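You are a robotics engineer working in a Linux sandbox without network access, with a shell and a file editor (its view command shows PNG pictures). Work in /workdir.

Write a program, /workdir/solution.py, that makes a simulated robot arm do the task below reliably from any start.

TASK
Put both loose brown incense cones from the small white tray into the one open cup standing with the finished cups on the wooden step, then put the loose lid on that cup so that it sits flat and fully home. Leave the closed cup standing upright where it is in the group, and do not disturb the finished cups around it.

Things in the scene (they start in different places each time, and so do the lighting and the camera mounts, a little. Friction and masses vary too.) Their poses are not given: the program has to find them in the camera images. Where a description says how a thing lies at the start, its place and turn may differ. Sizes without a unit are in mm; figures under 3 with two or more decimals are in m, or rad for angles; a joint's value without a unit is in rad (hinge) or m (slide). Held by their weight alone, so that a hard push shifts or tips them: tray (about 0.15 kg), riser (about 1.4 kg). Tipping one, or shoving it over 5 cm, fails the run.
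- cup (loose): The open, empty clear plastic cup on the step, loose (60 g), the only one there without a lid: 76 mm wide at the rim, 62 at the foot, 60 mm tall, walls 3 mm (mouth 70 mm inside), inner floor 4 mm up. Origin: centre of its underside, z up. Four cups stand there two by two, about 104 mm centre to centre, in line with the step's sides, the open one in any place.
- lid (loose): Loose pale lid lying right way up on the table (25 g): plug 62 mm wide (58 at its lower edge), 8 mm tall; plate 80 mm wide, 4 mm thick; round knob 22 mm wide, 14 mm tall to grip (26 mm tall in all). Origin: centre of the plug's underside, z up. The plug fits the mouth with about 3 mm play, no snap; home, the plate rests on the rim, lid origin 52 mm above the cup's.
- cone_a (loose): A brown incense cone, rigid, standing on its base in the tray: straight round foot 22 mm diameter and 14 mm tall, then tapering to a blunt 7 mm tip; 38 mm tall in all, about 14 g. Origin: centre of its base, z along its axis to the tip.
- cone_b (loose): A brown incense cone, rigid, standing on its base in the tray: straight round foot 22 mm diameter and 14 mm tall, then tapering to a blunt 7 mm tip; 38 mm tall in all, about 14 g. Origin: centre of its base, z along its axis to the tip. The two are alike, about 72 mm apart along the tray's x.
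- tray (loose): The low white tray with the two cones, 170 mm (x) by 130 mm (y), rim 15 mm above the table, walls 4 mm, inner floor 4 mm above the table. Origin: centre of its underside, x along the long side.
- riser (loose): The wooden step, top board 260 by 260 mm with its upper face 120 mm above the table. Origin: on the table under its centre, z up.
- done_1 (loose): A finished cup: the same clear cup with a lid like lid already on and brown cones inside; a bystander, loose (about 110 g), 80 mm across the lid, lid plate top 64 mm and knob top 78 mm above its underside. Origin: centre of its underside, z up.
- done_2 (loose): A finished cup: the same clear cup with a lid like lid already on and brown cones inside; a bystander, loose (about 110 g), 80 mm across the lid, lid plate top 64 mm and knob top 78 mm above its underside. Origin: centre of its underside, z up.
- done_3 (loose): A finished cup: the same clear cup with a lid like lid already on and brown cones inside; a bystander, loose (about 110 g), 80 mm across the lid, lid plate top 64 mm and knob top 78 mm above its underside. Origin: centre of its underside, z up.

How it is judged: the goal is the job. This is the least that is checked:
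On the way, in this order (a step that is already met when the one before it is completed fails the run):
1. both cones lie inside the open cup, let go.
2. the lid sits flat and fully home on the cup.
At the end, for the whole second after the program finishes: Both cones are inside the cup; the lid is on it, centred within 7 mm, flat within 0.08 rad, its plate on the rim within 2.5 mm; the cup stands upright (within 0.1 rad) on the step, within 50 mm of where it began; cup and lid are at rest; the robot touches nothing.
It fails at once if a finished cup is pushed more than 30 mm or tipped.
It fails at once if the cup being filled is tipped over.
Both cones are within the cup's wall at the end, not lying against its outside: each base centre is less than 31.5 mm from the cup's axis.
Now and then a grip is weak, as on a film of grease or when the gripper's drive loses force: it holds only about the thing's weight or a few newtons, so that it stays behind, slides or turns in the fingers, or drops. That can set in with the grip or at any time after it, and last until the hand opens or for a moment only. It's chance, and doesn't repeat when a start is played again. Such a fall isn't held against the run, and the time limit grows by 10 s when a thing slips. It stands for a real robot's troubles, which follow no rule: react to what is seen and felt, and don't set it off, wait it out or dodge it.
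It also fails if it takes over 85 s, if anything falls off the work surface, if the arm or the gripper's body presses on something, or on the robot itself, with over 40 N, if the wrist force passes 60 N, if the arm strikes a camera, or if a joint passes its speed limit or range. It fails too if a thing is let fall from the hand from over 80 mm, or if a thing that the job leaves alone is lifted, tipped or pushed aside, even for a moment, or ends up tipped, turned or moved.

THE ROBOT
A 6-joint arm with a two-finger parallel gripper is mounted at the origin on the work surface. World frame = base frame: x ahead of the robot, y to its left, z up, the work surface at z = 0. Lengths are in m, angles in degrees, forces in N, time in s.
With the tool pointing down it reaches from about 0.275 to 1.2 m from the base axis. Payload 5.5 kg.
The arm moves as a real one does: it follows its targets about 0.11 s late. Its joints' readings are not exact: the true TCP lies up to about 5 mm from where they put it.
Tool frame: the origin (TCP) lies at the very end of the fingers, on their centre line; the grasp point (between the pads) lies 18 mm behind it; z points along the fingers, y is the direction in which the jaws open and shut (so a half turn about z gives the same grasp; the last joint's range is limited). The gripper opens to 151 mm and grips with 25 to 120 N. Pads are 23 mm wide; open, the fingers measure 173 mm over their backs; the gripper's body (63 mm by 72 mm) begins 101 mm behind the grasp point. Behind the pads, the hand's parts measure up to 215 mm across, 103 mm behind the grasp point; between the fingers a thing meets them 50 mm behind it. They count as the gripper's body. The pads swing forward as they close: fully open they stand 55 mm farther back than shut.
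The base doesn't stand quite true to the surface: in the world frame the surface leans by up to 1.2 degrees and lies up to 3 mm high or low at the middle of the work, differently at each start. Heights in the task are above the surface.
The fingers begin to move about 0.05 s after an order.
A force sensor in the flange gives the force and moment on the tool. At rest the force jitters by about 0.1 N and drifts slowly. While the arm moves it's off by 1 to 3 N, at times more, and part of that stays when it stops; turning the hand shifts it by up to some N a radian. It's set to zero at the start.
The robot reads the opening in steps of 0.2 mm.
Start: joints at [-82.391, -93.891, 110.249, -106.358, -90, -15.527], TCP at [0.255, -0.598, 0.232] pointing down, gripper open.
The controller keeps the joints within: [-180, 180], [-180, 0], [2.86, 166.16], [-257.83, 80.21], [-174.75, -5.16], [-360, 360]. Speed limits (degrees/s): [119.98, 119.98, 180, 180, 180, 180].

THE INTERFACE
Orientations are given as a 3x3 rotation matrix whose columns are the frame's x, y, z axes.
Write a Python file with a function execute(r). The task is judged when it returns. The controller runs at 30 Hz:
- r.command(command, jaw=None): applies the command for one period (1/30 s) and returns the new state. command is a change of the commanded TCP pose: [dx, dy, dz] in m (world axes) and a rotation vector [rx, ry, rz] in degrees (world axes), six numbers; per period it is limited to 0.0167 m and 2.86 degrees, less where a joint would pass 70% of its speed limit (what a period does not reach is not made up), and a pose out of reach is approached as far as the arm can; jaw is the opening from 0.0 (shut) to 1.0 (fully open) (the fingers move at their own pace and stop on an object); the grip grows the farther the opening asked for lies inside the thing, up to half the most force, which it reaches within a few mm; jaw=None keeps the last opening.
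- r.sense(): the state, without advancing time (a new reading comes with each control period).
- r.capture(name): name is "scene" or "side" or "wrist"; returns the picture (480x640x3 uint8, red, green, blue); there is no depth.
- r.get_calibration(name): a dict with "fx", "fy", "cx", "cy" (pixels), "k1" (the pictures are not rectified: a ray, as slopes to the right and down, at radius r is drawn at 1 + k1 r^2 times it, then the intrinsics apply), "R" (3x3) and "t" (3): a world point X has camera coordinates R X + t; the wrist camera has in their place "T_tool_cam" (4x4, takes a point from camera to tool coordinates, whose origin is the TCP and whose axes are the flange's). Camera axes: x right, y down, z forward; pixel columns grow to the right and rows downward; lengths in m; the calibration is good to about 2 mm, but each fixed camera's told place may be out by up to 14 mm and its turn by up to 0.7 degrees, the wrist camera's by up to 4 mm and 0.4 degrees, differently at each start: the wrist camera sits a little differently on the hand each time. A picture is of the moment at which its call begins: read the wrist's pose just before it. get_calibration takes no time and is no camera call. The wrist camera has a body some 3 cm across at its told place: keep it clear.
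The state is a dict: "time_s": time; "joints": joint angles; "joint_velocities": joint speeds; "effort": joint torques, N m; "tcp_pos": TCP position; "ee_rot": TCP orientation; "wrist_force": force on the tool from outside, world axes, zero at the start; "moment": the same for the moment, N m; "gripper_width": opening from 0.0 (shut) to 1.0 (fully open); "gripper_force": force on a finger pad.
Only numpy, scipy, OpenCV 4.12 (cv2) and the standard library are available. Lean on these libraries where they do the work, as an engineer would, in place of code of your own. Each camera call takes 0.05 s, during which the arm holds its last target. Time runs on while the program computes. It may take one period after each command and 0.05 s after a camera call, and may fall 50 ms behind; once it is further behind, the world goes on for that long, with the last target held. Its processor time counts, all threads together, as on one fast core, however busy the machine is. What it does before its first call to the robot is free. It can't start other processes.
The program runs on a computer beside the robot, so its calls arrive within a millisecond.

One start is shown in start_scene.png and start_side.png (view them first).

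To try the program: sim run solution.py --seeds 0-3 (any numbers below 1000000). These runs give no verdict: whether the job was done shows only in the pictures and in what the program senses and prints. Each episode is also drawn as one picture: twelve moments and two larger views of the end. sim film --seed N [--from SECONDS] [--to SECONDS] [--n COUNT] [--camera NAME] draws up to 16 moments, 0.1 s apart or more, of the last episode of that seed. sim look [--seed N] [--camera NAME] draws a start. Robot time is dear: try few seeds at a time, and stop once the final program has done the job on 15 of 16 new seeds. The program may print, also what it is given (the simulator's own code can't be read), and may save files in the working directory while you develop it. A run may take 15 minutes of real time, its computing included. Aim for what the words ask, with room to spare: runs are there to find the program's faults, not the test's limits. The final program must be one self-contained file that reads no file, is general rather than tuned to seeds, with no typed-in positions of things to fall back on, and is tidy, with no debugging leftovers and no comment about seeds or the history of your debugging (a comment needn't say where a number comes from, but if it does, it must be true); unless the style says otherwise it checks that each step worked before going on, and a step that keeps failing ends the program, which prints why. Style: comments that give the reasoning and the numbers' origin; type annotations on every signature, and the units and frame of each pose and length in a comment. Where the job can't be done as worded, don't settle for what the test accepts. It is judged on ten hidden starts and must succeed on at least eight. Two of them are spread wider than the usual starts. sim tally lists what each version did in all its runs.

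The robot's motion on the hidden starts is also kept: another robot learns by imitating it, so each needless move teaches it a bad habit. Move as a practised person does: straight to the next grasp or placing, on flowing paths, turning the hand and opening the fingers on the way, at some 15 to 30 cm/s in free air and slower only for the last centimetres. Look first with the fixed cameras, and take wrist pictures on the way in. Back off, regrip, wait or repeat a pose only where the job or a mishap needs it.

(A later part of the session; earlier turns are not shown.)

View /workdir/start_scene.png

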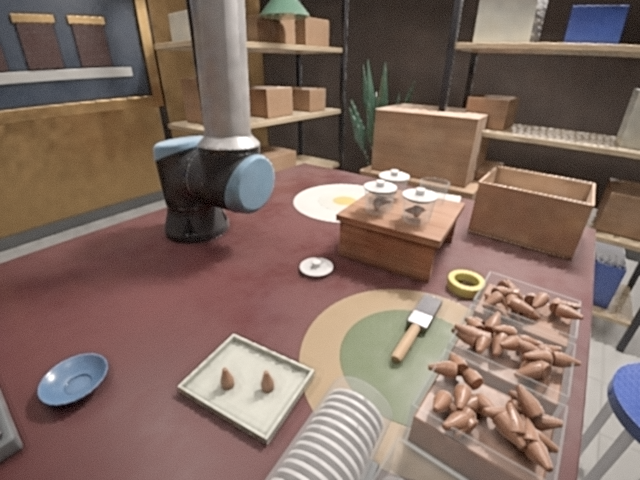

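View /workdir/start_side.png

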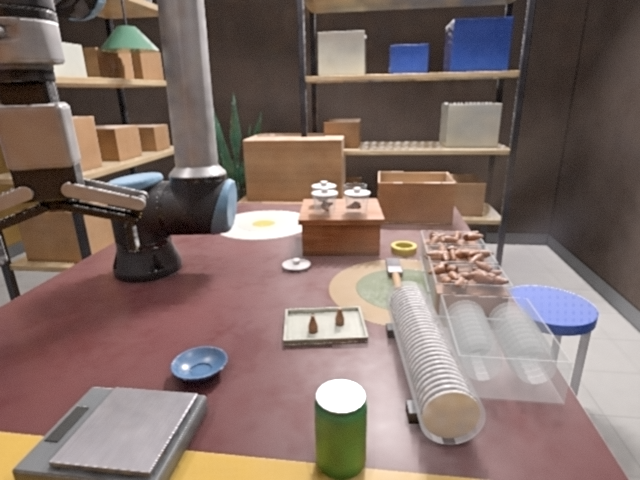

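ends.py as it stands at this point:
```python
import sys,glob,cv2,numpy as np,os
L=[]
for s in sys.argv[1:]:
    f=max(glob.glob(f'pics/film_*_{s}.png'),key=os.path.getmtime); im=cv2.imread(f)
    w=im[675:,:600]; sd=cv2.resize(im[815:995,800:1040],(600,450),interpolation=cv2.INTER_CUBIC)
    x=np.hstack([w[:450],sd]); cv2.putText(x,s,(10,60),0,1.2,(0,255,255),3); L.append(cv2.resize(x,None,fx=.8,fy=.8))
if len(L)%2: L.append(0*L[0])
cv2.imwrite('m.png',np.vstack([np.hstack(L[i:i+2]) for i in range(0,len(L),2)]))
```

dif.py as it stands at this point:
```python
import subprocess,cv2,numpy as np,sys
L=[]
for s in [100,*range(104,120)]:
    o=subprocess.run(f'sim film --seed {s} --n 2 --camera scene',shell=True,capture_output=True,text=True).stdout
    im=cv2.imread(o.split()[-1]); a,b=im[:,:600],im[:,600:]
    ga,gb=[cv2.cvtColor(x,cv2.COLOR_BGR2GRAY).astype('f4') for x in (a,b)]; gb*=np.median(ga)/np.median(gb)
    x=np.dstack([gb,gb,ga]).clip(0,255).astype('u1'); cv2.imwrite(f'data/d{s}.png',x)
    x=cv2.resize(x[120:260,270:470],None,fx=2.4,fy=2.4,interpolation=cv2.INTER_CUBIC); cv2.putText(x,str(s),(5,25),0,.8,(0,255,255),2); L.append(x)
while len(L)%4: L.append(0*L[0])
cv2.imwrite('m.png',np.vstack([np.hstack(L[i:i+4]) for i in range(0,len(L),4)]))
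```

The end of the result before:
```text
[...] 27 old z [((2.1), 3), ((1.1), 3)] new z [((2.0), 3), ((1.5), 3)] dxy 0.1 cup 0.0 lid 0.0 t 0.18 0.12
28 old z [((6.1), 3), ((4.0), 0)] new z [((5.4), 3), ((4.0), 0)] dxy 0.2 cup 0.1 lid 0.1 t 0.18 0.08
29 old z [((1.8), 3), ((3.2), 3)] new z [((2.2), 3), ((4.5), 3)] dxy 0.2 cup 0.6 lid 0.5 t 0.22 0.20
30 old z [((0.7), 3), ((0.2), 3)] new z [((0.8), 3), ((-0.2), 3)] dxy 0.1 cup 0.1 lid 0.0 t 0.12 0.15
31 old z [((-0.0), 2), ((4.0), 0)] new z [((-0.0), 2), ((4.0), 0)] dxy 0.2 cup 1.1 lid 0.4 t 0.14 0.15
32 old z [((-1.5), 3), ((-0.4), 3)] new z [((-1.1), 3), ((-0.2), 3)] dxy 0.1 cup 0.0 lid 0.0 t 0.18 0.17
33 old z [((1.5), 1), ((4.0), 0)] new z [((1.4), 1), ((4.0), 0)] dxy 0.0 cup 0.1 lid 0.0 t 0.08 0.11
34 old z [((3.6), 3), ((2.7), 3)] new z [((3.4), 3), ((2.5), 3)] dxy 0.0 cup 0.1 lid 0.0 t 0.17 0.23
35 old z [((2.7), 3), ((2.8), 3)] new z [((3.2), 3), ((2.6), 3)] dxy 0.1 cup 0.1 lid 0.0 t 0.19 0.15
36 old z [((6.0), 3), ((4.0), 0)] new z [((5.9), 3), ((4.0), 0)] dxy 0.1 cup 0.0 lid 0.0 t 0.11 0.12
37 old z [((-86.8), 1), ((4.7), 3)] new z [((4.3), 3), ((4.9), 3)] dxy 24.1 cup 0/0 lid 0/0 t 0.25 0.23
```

```bash
cd /workdir && sim run solution.py --seeds 131-135 | grep -v drawn; sim tally | tail -1
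```

```text
seed 131: ran (21.37 s, 0.16 s of it while the program computed)
  peaks (forces smoothed over 0.04 s; joint_speed as a share of its limit): {'wrist_N': 9.51, 'joint_speed': 0.28}
  printed:
    Done: both cones are in the cup and the lid is home.
seed 132: ran (20.53 s, 0.15 s of it while the program computed)
  peaks (forces smoothed over 0.04 s; joint_speed as a share of its limit): {'wrist_N': 10.4, 'joint_speed': 0.28}
  printed:
    Done: both cones are in the cup and the lid is home.
seed 133: ran (23.36 s, 0.14 s of it while the program computed)
  peaks (forces smoothed over 0.04 s; joint_speed as a share of its limit): {'wrist_N': 9.21, 'joint_speed': 0.27}
  printed:
    Done: both cones are in the cup and the lid is home.
seed 134: ran (22.81 s, 0.12 s of it while the program computed)
  peaks (forces smoothed over 0.04 s; joint_speed as a share of its limit): {'wrist_N': 13.38, 'joint_speed': 0.36}
  printed:
    Done: both cones are in the cup and the lid is home.
seed 135: ran (20.99 s, 0.07 s of it while the program computed)
  peaks (forces smoothed over 0.04 s; joint_speed as a share of its limit): {'wrist_N': 8.98, 'joint_speed': 0.3}
  printed:
    Done: both cones are in the cup and the lid is home.
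5 run
version 16, solution.py as it stands: 5 runs, on seeds 131-135; peak wrist force 13 N, highest fall 12 mm, largest shift of a thing to be left alone 0 mm
```

```bash
cd /workdir && sim run solution.py --seeds 136-139 | grep -v drawn; sim tally | tail -1
```

```text
seed 136: ran (20.31 s, 0.12 s of it while the program computed)
  peaks (forces smoothed over 0.04 s; joint_speed as a share of its limit): {'wrist_N': 9.32, 'joint_speed': 0.27}
  printed:
    Done: both cones are in the cup and the lid is home.
seed 137: ran (22.52 s, 0.14 s of it while the program computed)
  peaks (forces smoothed over 0.04 s; joint_speed as a share of its limit): {'wrist_N': 10.39, 'joint_speed': 0.33}
  printed:
    Done: both cones are in the cup and the lid is home.
seed 138: ran (26.18 s, 0.17 s of it while the program computed)
  peaks (forces smoothed over 0.04 s; joint_speed as a share of its limit): {'wrist_N': 10.28, 'joint_speed': 0.28}
  printed:
    17.9 s, lid: it slipped from the fingers
    Done: both cones are in the cup and the lid is home.
seed 139: ran (26.46 s, 0.12 s of it while the program computed)
  peaks (forces smoothed over 0.04 s; joint_speed as a share of its limit): {'wrist_N': 9.93, 'joint_speed': 0.36}
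  printed:
    4.4 s, cone 1: it slipped from the fingers
    Done: both cones are in the cup and the lid is home.
4 run
version 16, solution.py as it stands: 9 runs, on seeds 131-139; peak wrist force 13 N, highest fall 12 mm, largest shift of a thing to be left alone 0 mm
```

```bash
cd /workdir && sim run solution.py --seeds 140-143 | grep -v drawn; sim tally | tail -1
```

```text
seed 140: ran (23.64 s, 0.16 s of it while the program computed)
  peaks (forces smoothed over 0.04 s; joint_speed as a share of its limit): {'wrist_N': 11.4, 'joint_speed': 0.29}
  printed:
    Done: both cones are in the cup and the lid is home.
seed 141: ran (23.9 s, 0.2 s of it while the program computed)
  peaks (forces smoothed over 0.04 s; joint_speed as a share of its limit): {'wrist_N': 10.85, 'joint_speed': 0.27}
  printed:
    Done: both cones are in the cup and the lid is home.
seed 142: ran (21.84 s, 0.19 s of it while the program computed)
  peaks (forces smoothed over 0.04 s; joint_speed as a share of its limit): {'wrist_N': 14.01, 'joint_speed': 0.29}
  printed:
    Done: both cones are in the cup and the lid is home.
seed 143: ran (22.45 s, 0.13 s of it while the program computed)
  peaks (forces smoothed over 0.04 s; joint_speed as a share of its limit): {'wrist_N': 11.3, 'joint_speed': 0.26}
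  printed:
    Done: both cones are in the cup and the lid is home.
4 run
version 16, solution.py as it stands: 13 runs, on seeds 131-143; peak wrist force 14 N, highest fall 12 mm, largest shift of a thing to be left alone 0 mm
```

```bash
cd /workdir && sim run solution.py --seeds 144-147 | grep -v drawn; sim tally | tail -1; sed -i 's/\[100,\*range(104,120)\]/range(132,148)/' dif.py; python dif.py; cp m.png m2.png; python ends.py $(seq 132 147); python -c "
import cv2; a=cv2.imread('m.png'); cv2.imwrite('m.png',cv2.resize(a,None,fx=.8,fy=.8,interpolation=cv2.INTER_AREA))"
```

View /workdir/m2.png

View /workdir/m.png

```text
seed 144: ran (20.53 s, 0.12 s of it while the program computed)
  peaks (forces smoothed over 0.04 s; joint_speed as a share of its limit): {'wrist_N': 10.33, 'joint_speed': 0.29}
  printed:
    Done: both cones are in the cup and the lid is home.
seed 145: ran (30.43 s, 0.13 s of it while the program computed)
  peaks (forces smoothed over 0.04 s; joint_speed as a share of its limit): {'wrist_N': 9.94, 'joint_speed': 0.32}
  printed:
    11.3 s, cone 2: it slipped from the fingers
    Done: both cones are in the cup and the lid is home.
seed 146: ran (22.92 s, 0.09 s of it while the program computed)
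  peaks (forces smoothed over 0.04 s; joint_speed as a share of its limit): {'wrist_N': 9.76, 'joint_speed': 0.28}
  printed:
    Done: both cones are in the cup and the lid is home.
seed 147: ran (21.78 s, 0.27 s of it while the program computed)
  peaks (forces smoothed over 0.04 s; joint_speed as a share of its limit): {'wrist_N': 10.25, 'joint_speed': 0.29}
  printed:
    Done: both cones are in the cup and the lid is home.
4 run
version 16, solution.py as it stands: 17 runs, on seeds 131-147; peak wrist force 14 N, highest fall 16 mm, largest shift of a thing to be left alone 0 mm
```

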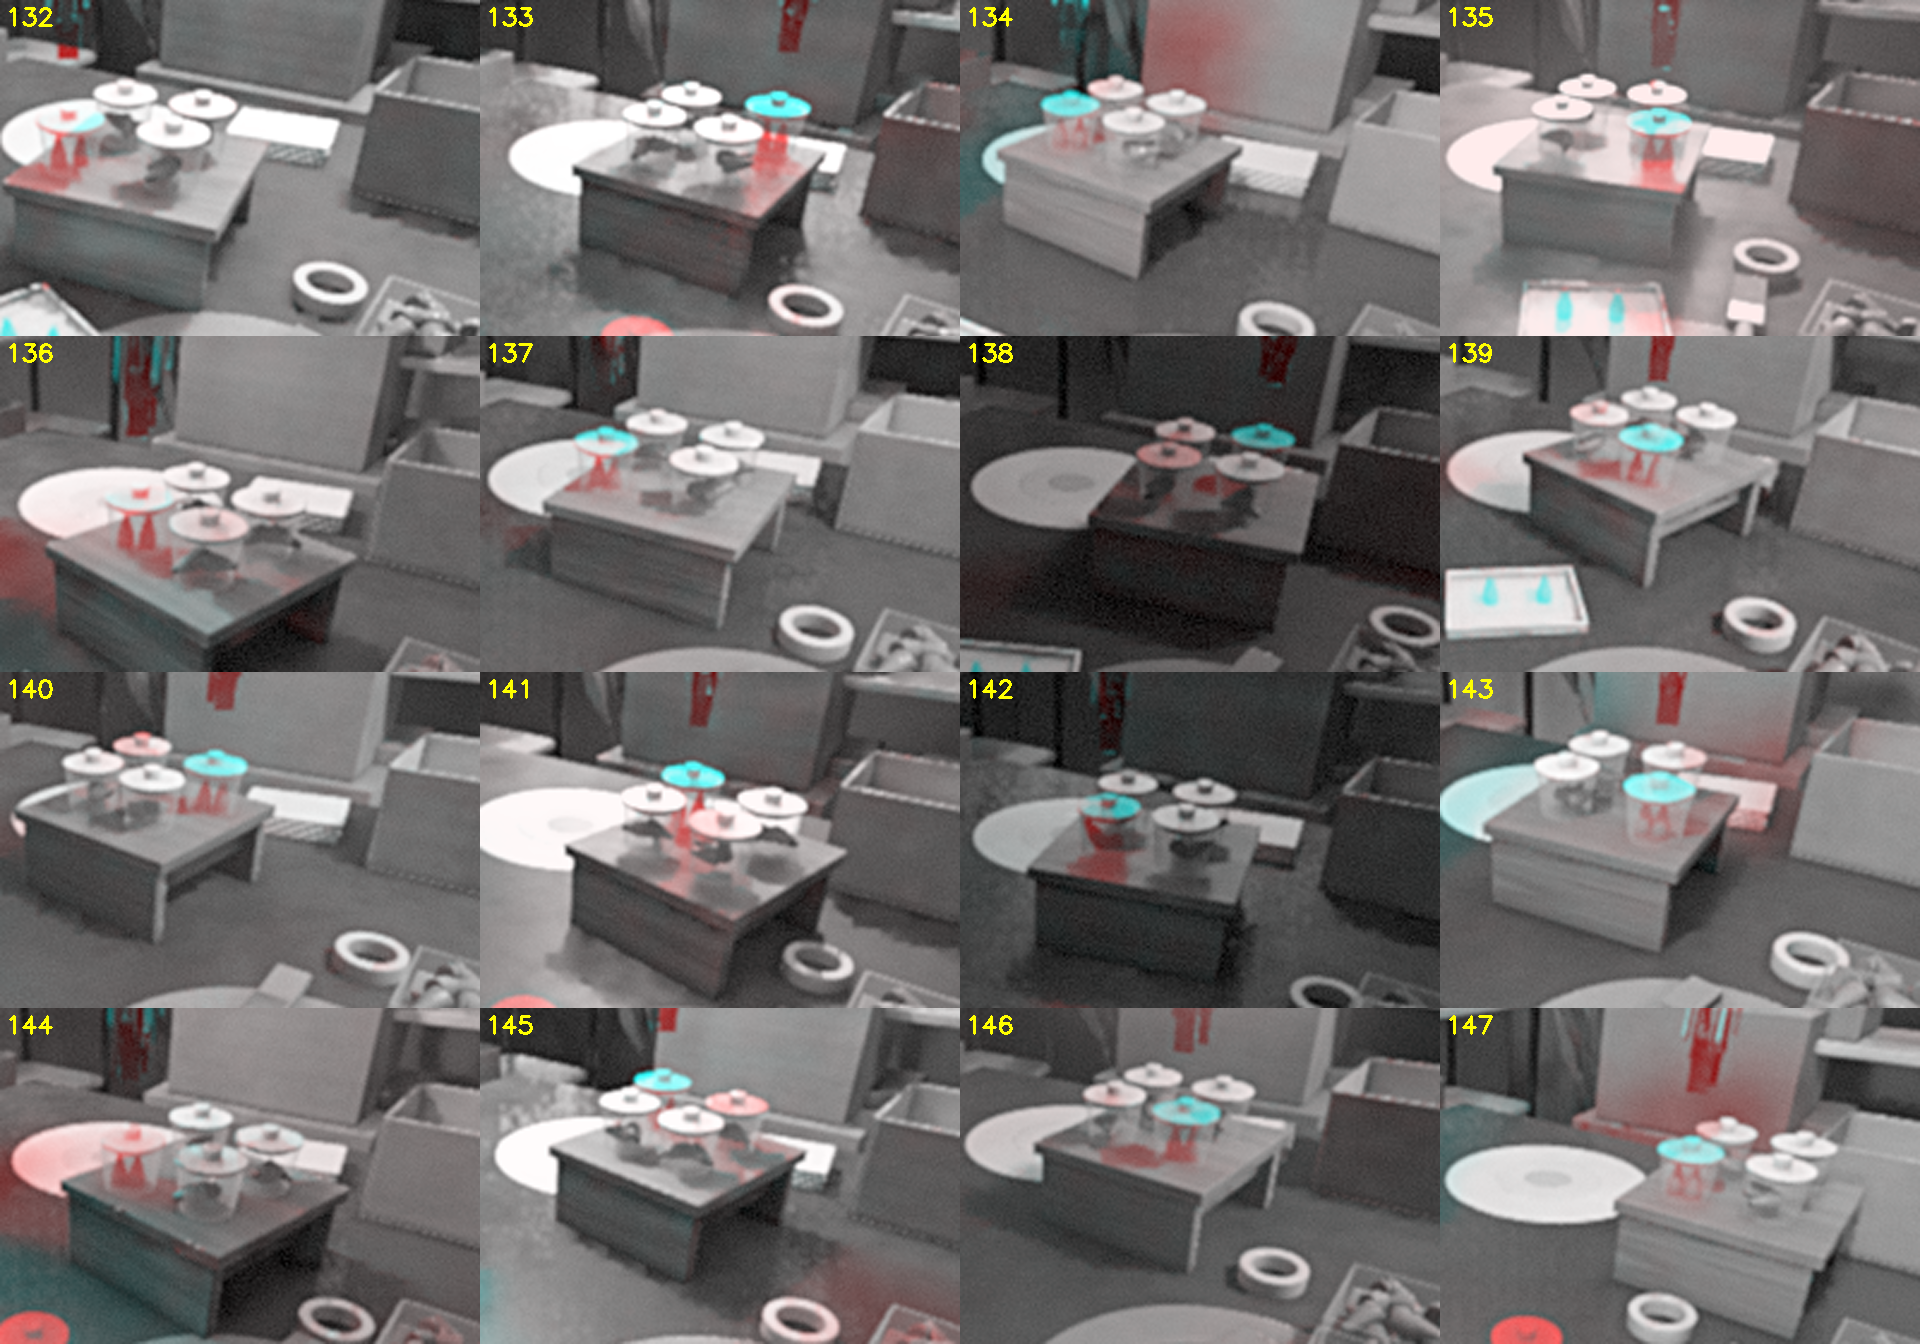

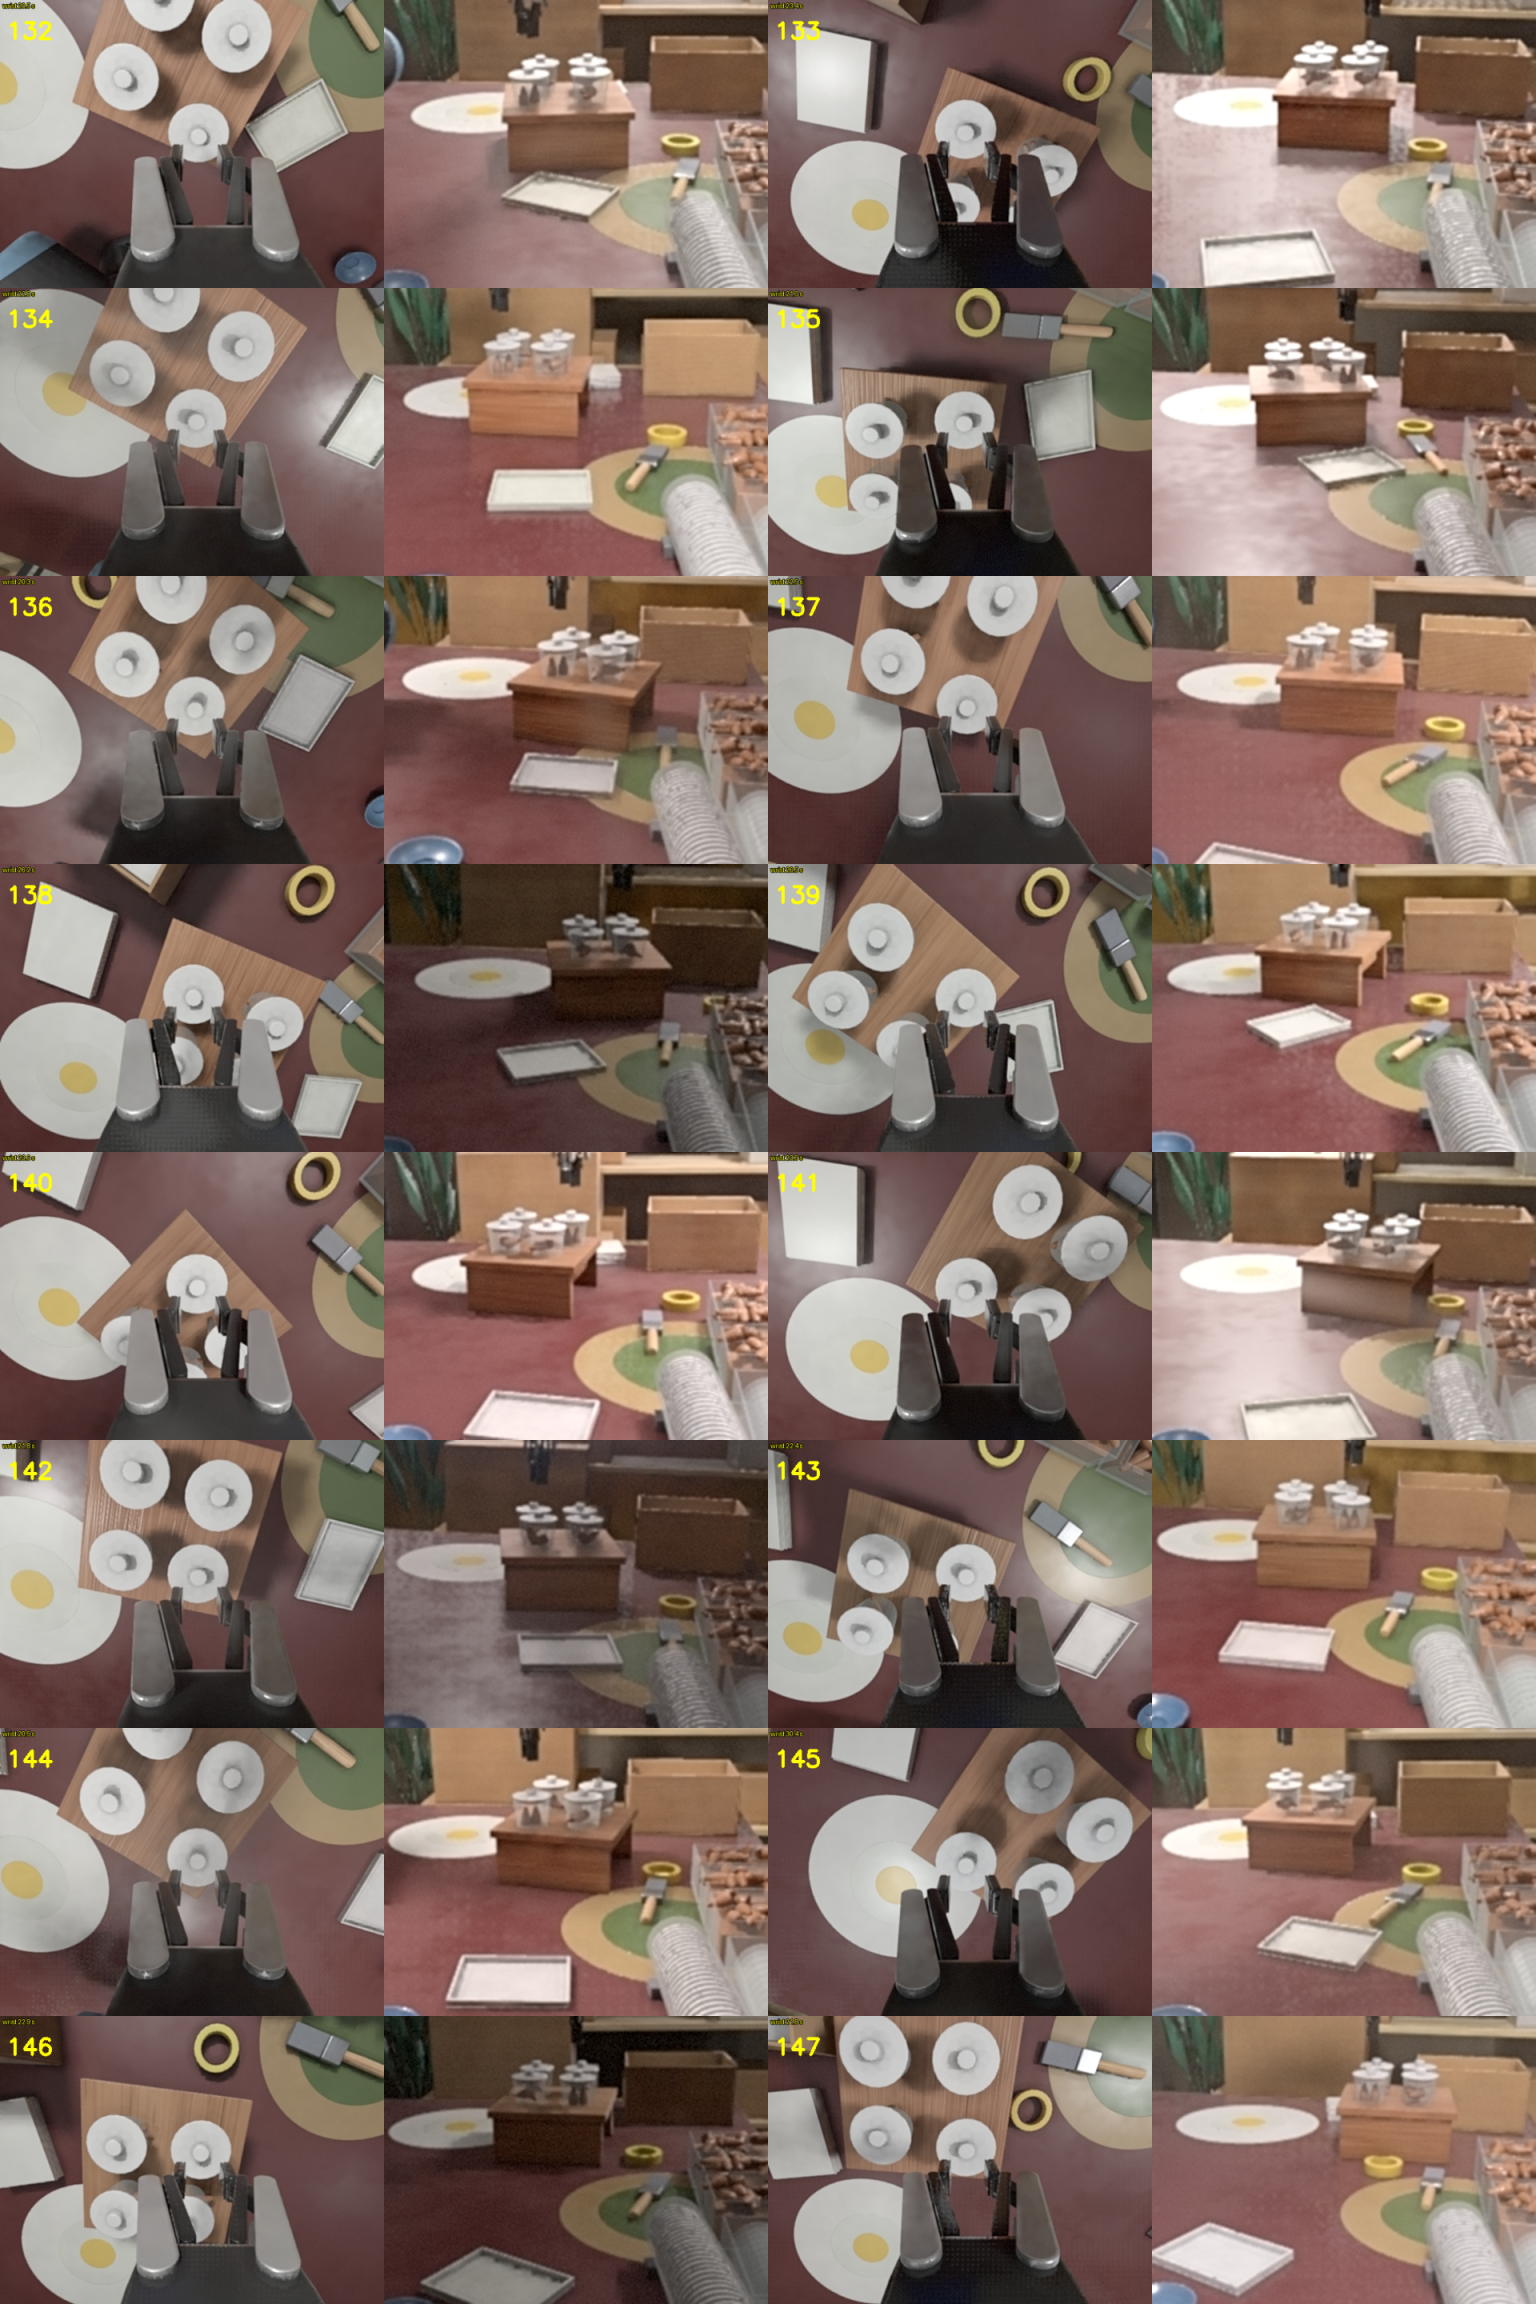

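```bash
cd /workdir && python - <<'E'
import subprocess,cv2,numpy as np
L=[]
for s,T in ((138,26.18),(141,23.9),(142,21.84),(145,30.43)):
    o=subprocess.run(f'sim film --seed {s} --from {T-4.6:.1f} --to {T-4.0:.1f} --n 3 --camera wrist',shell=True,capture_output=True,text=True).stdout
    im=cv2.imread(o.split()[-1]); cv2.putText(im,str(s),(5,50),0,1,(0,255,255),2); L.append(im)
cv2.imwrite('m.png',np.vstack(L))
E
python -m pyflakes solution.py 2>&1 | head -3; grep -n -i "seed\|debug\|open(" solution.py; wc -l solution.py; sim tally | tail -1
```

View /workdir/m.png

```text
1339 solution.py
version 16, solution.py as it stands: 17 runs, on seeds 131-147; peak wrist force 14 N, highest fall 16 mm, largest shift of a thing to be left alone 0 mm
```

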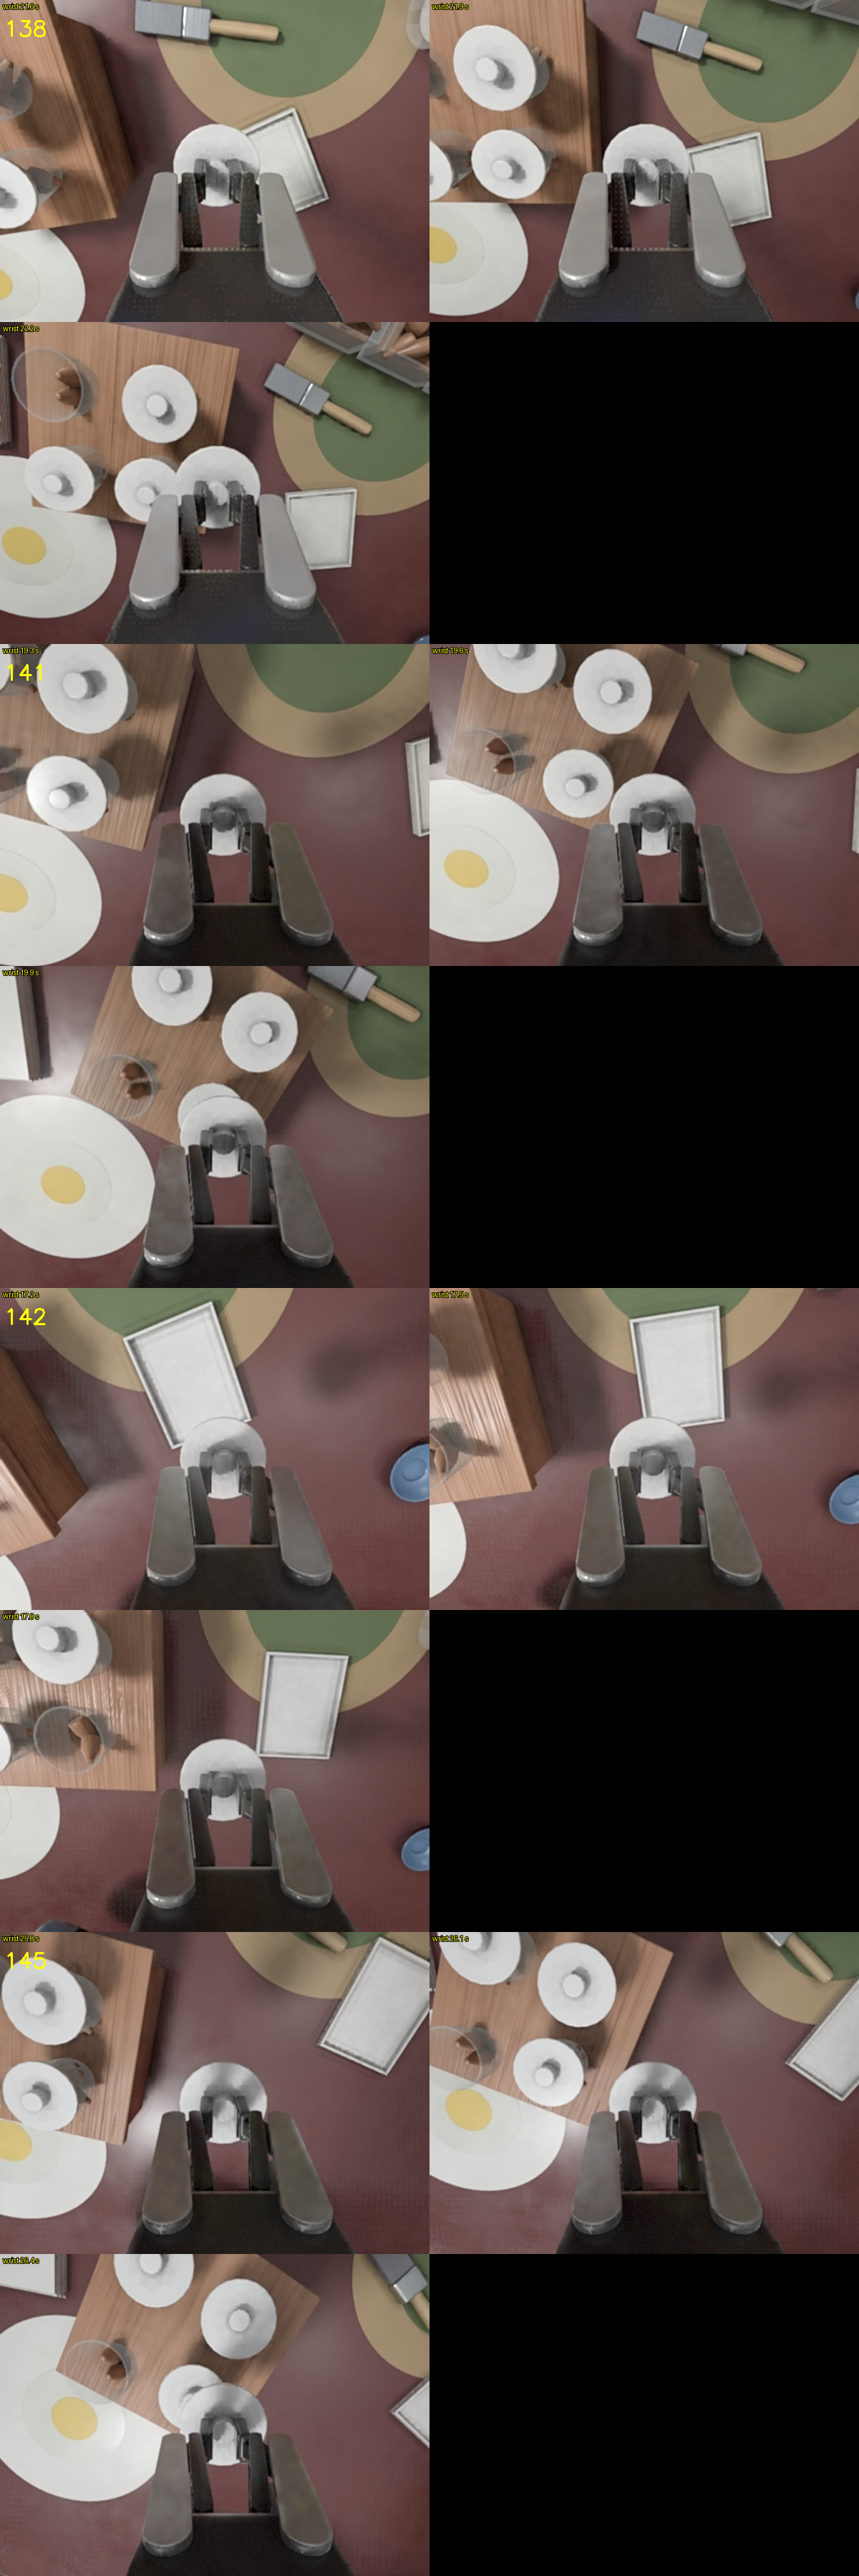

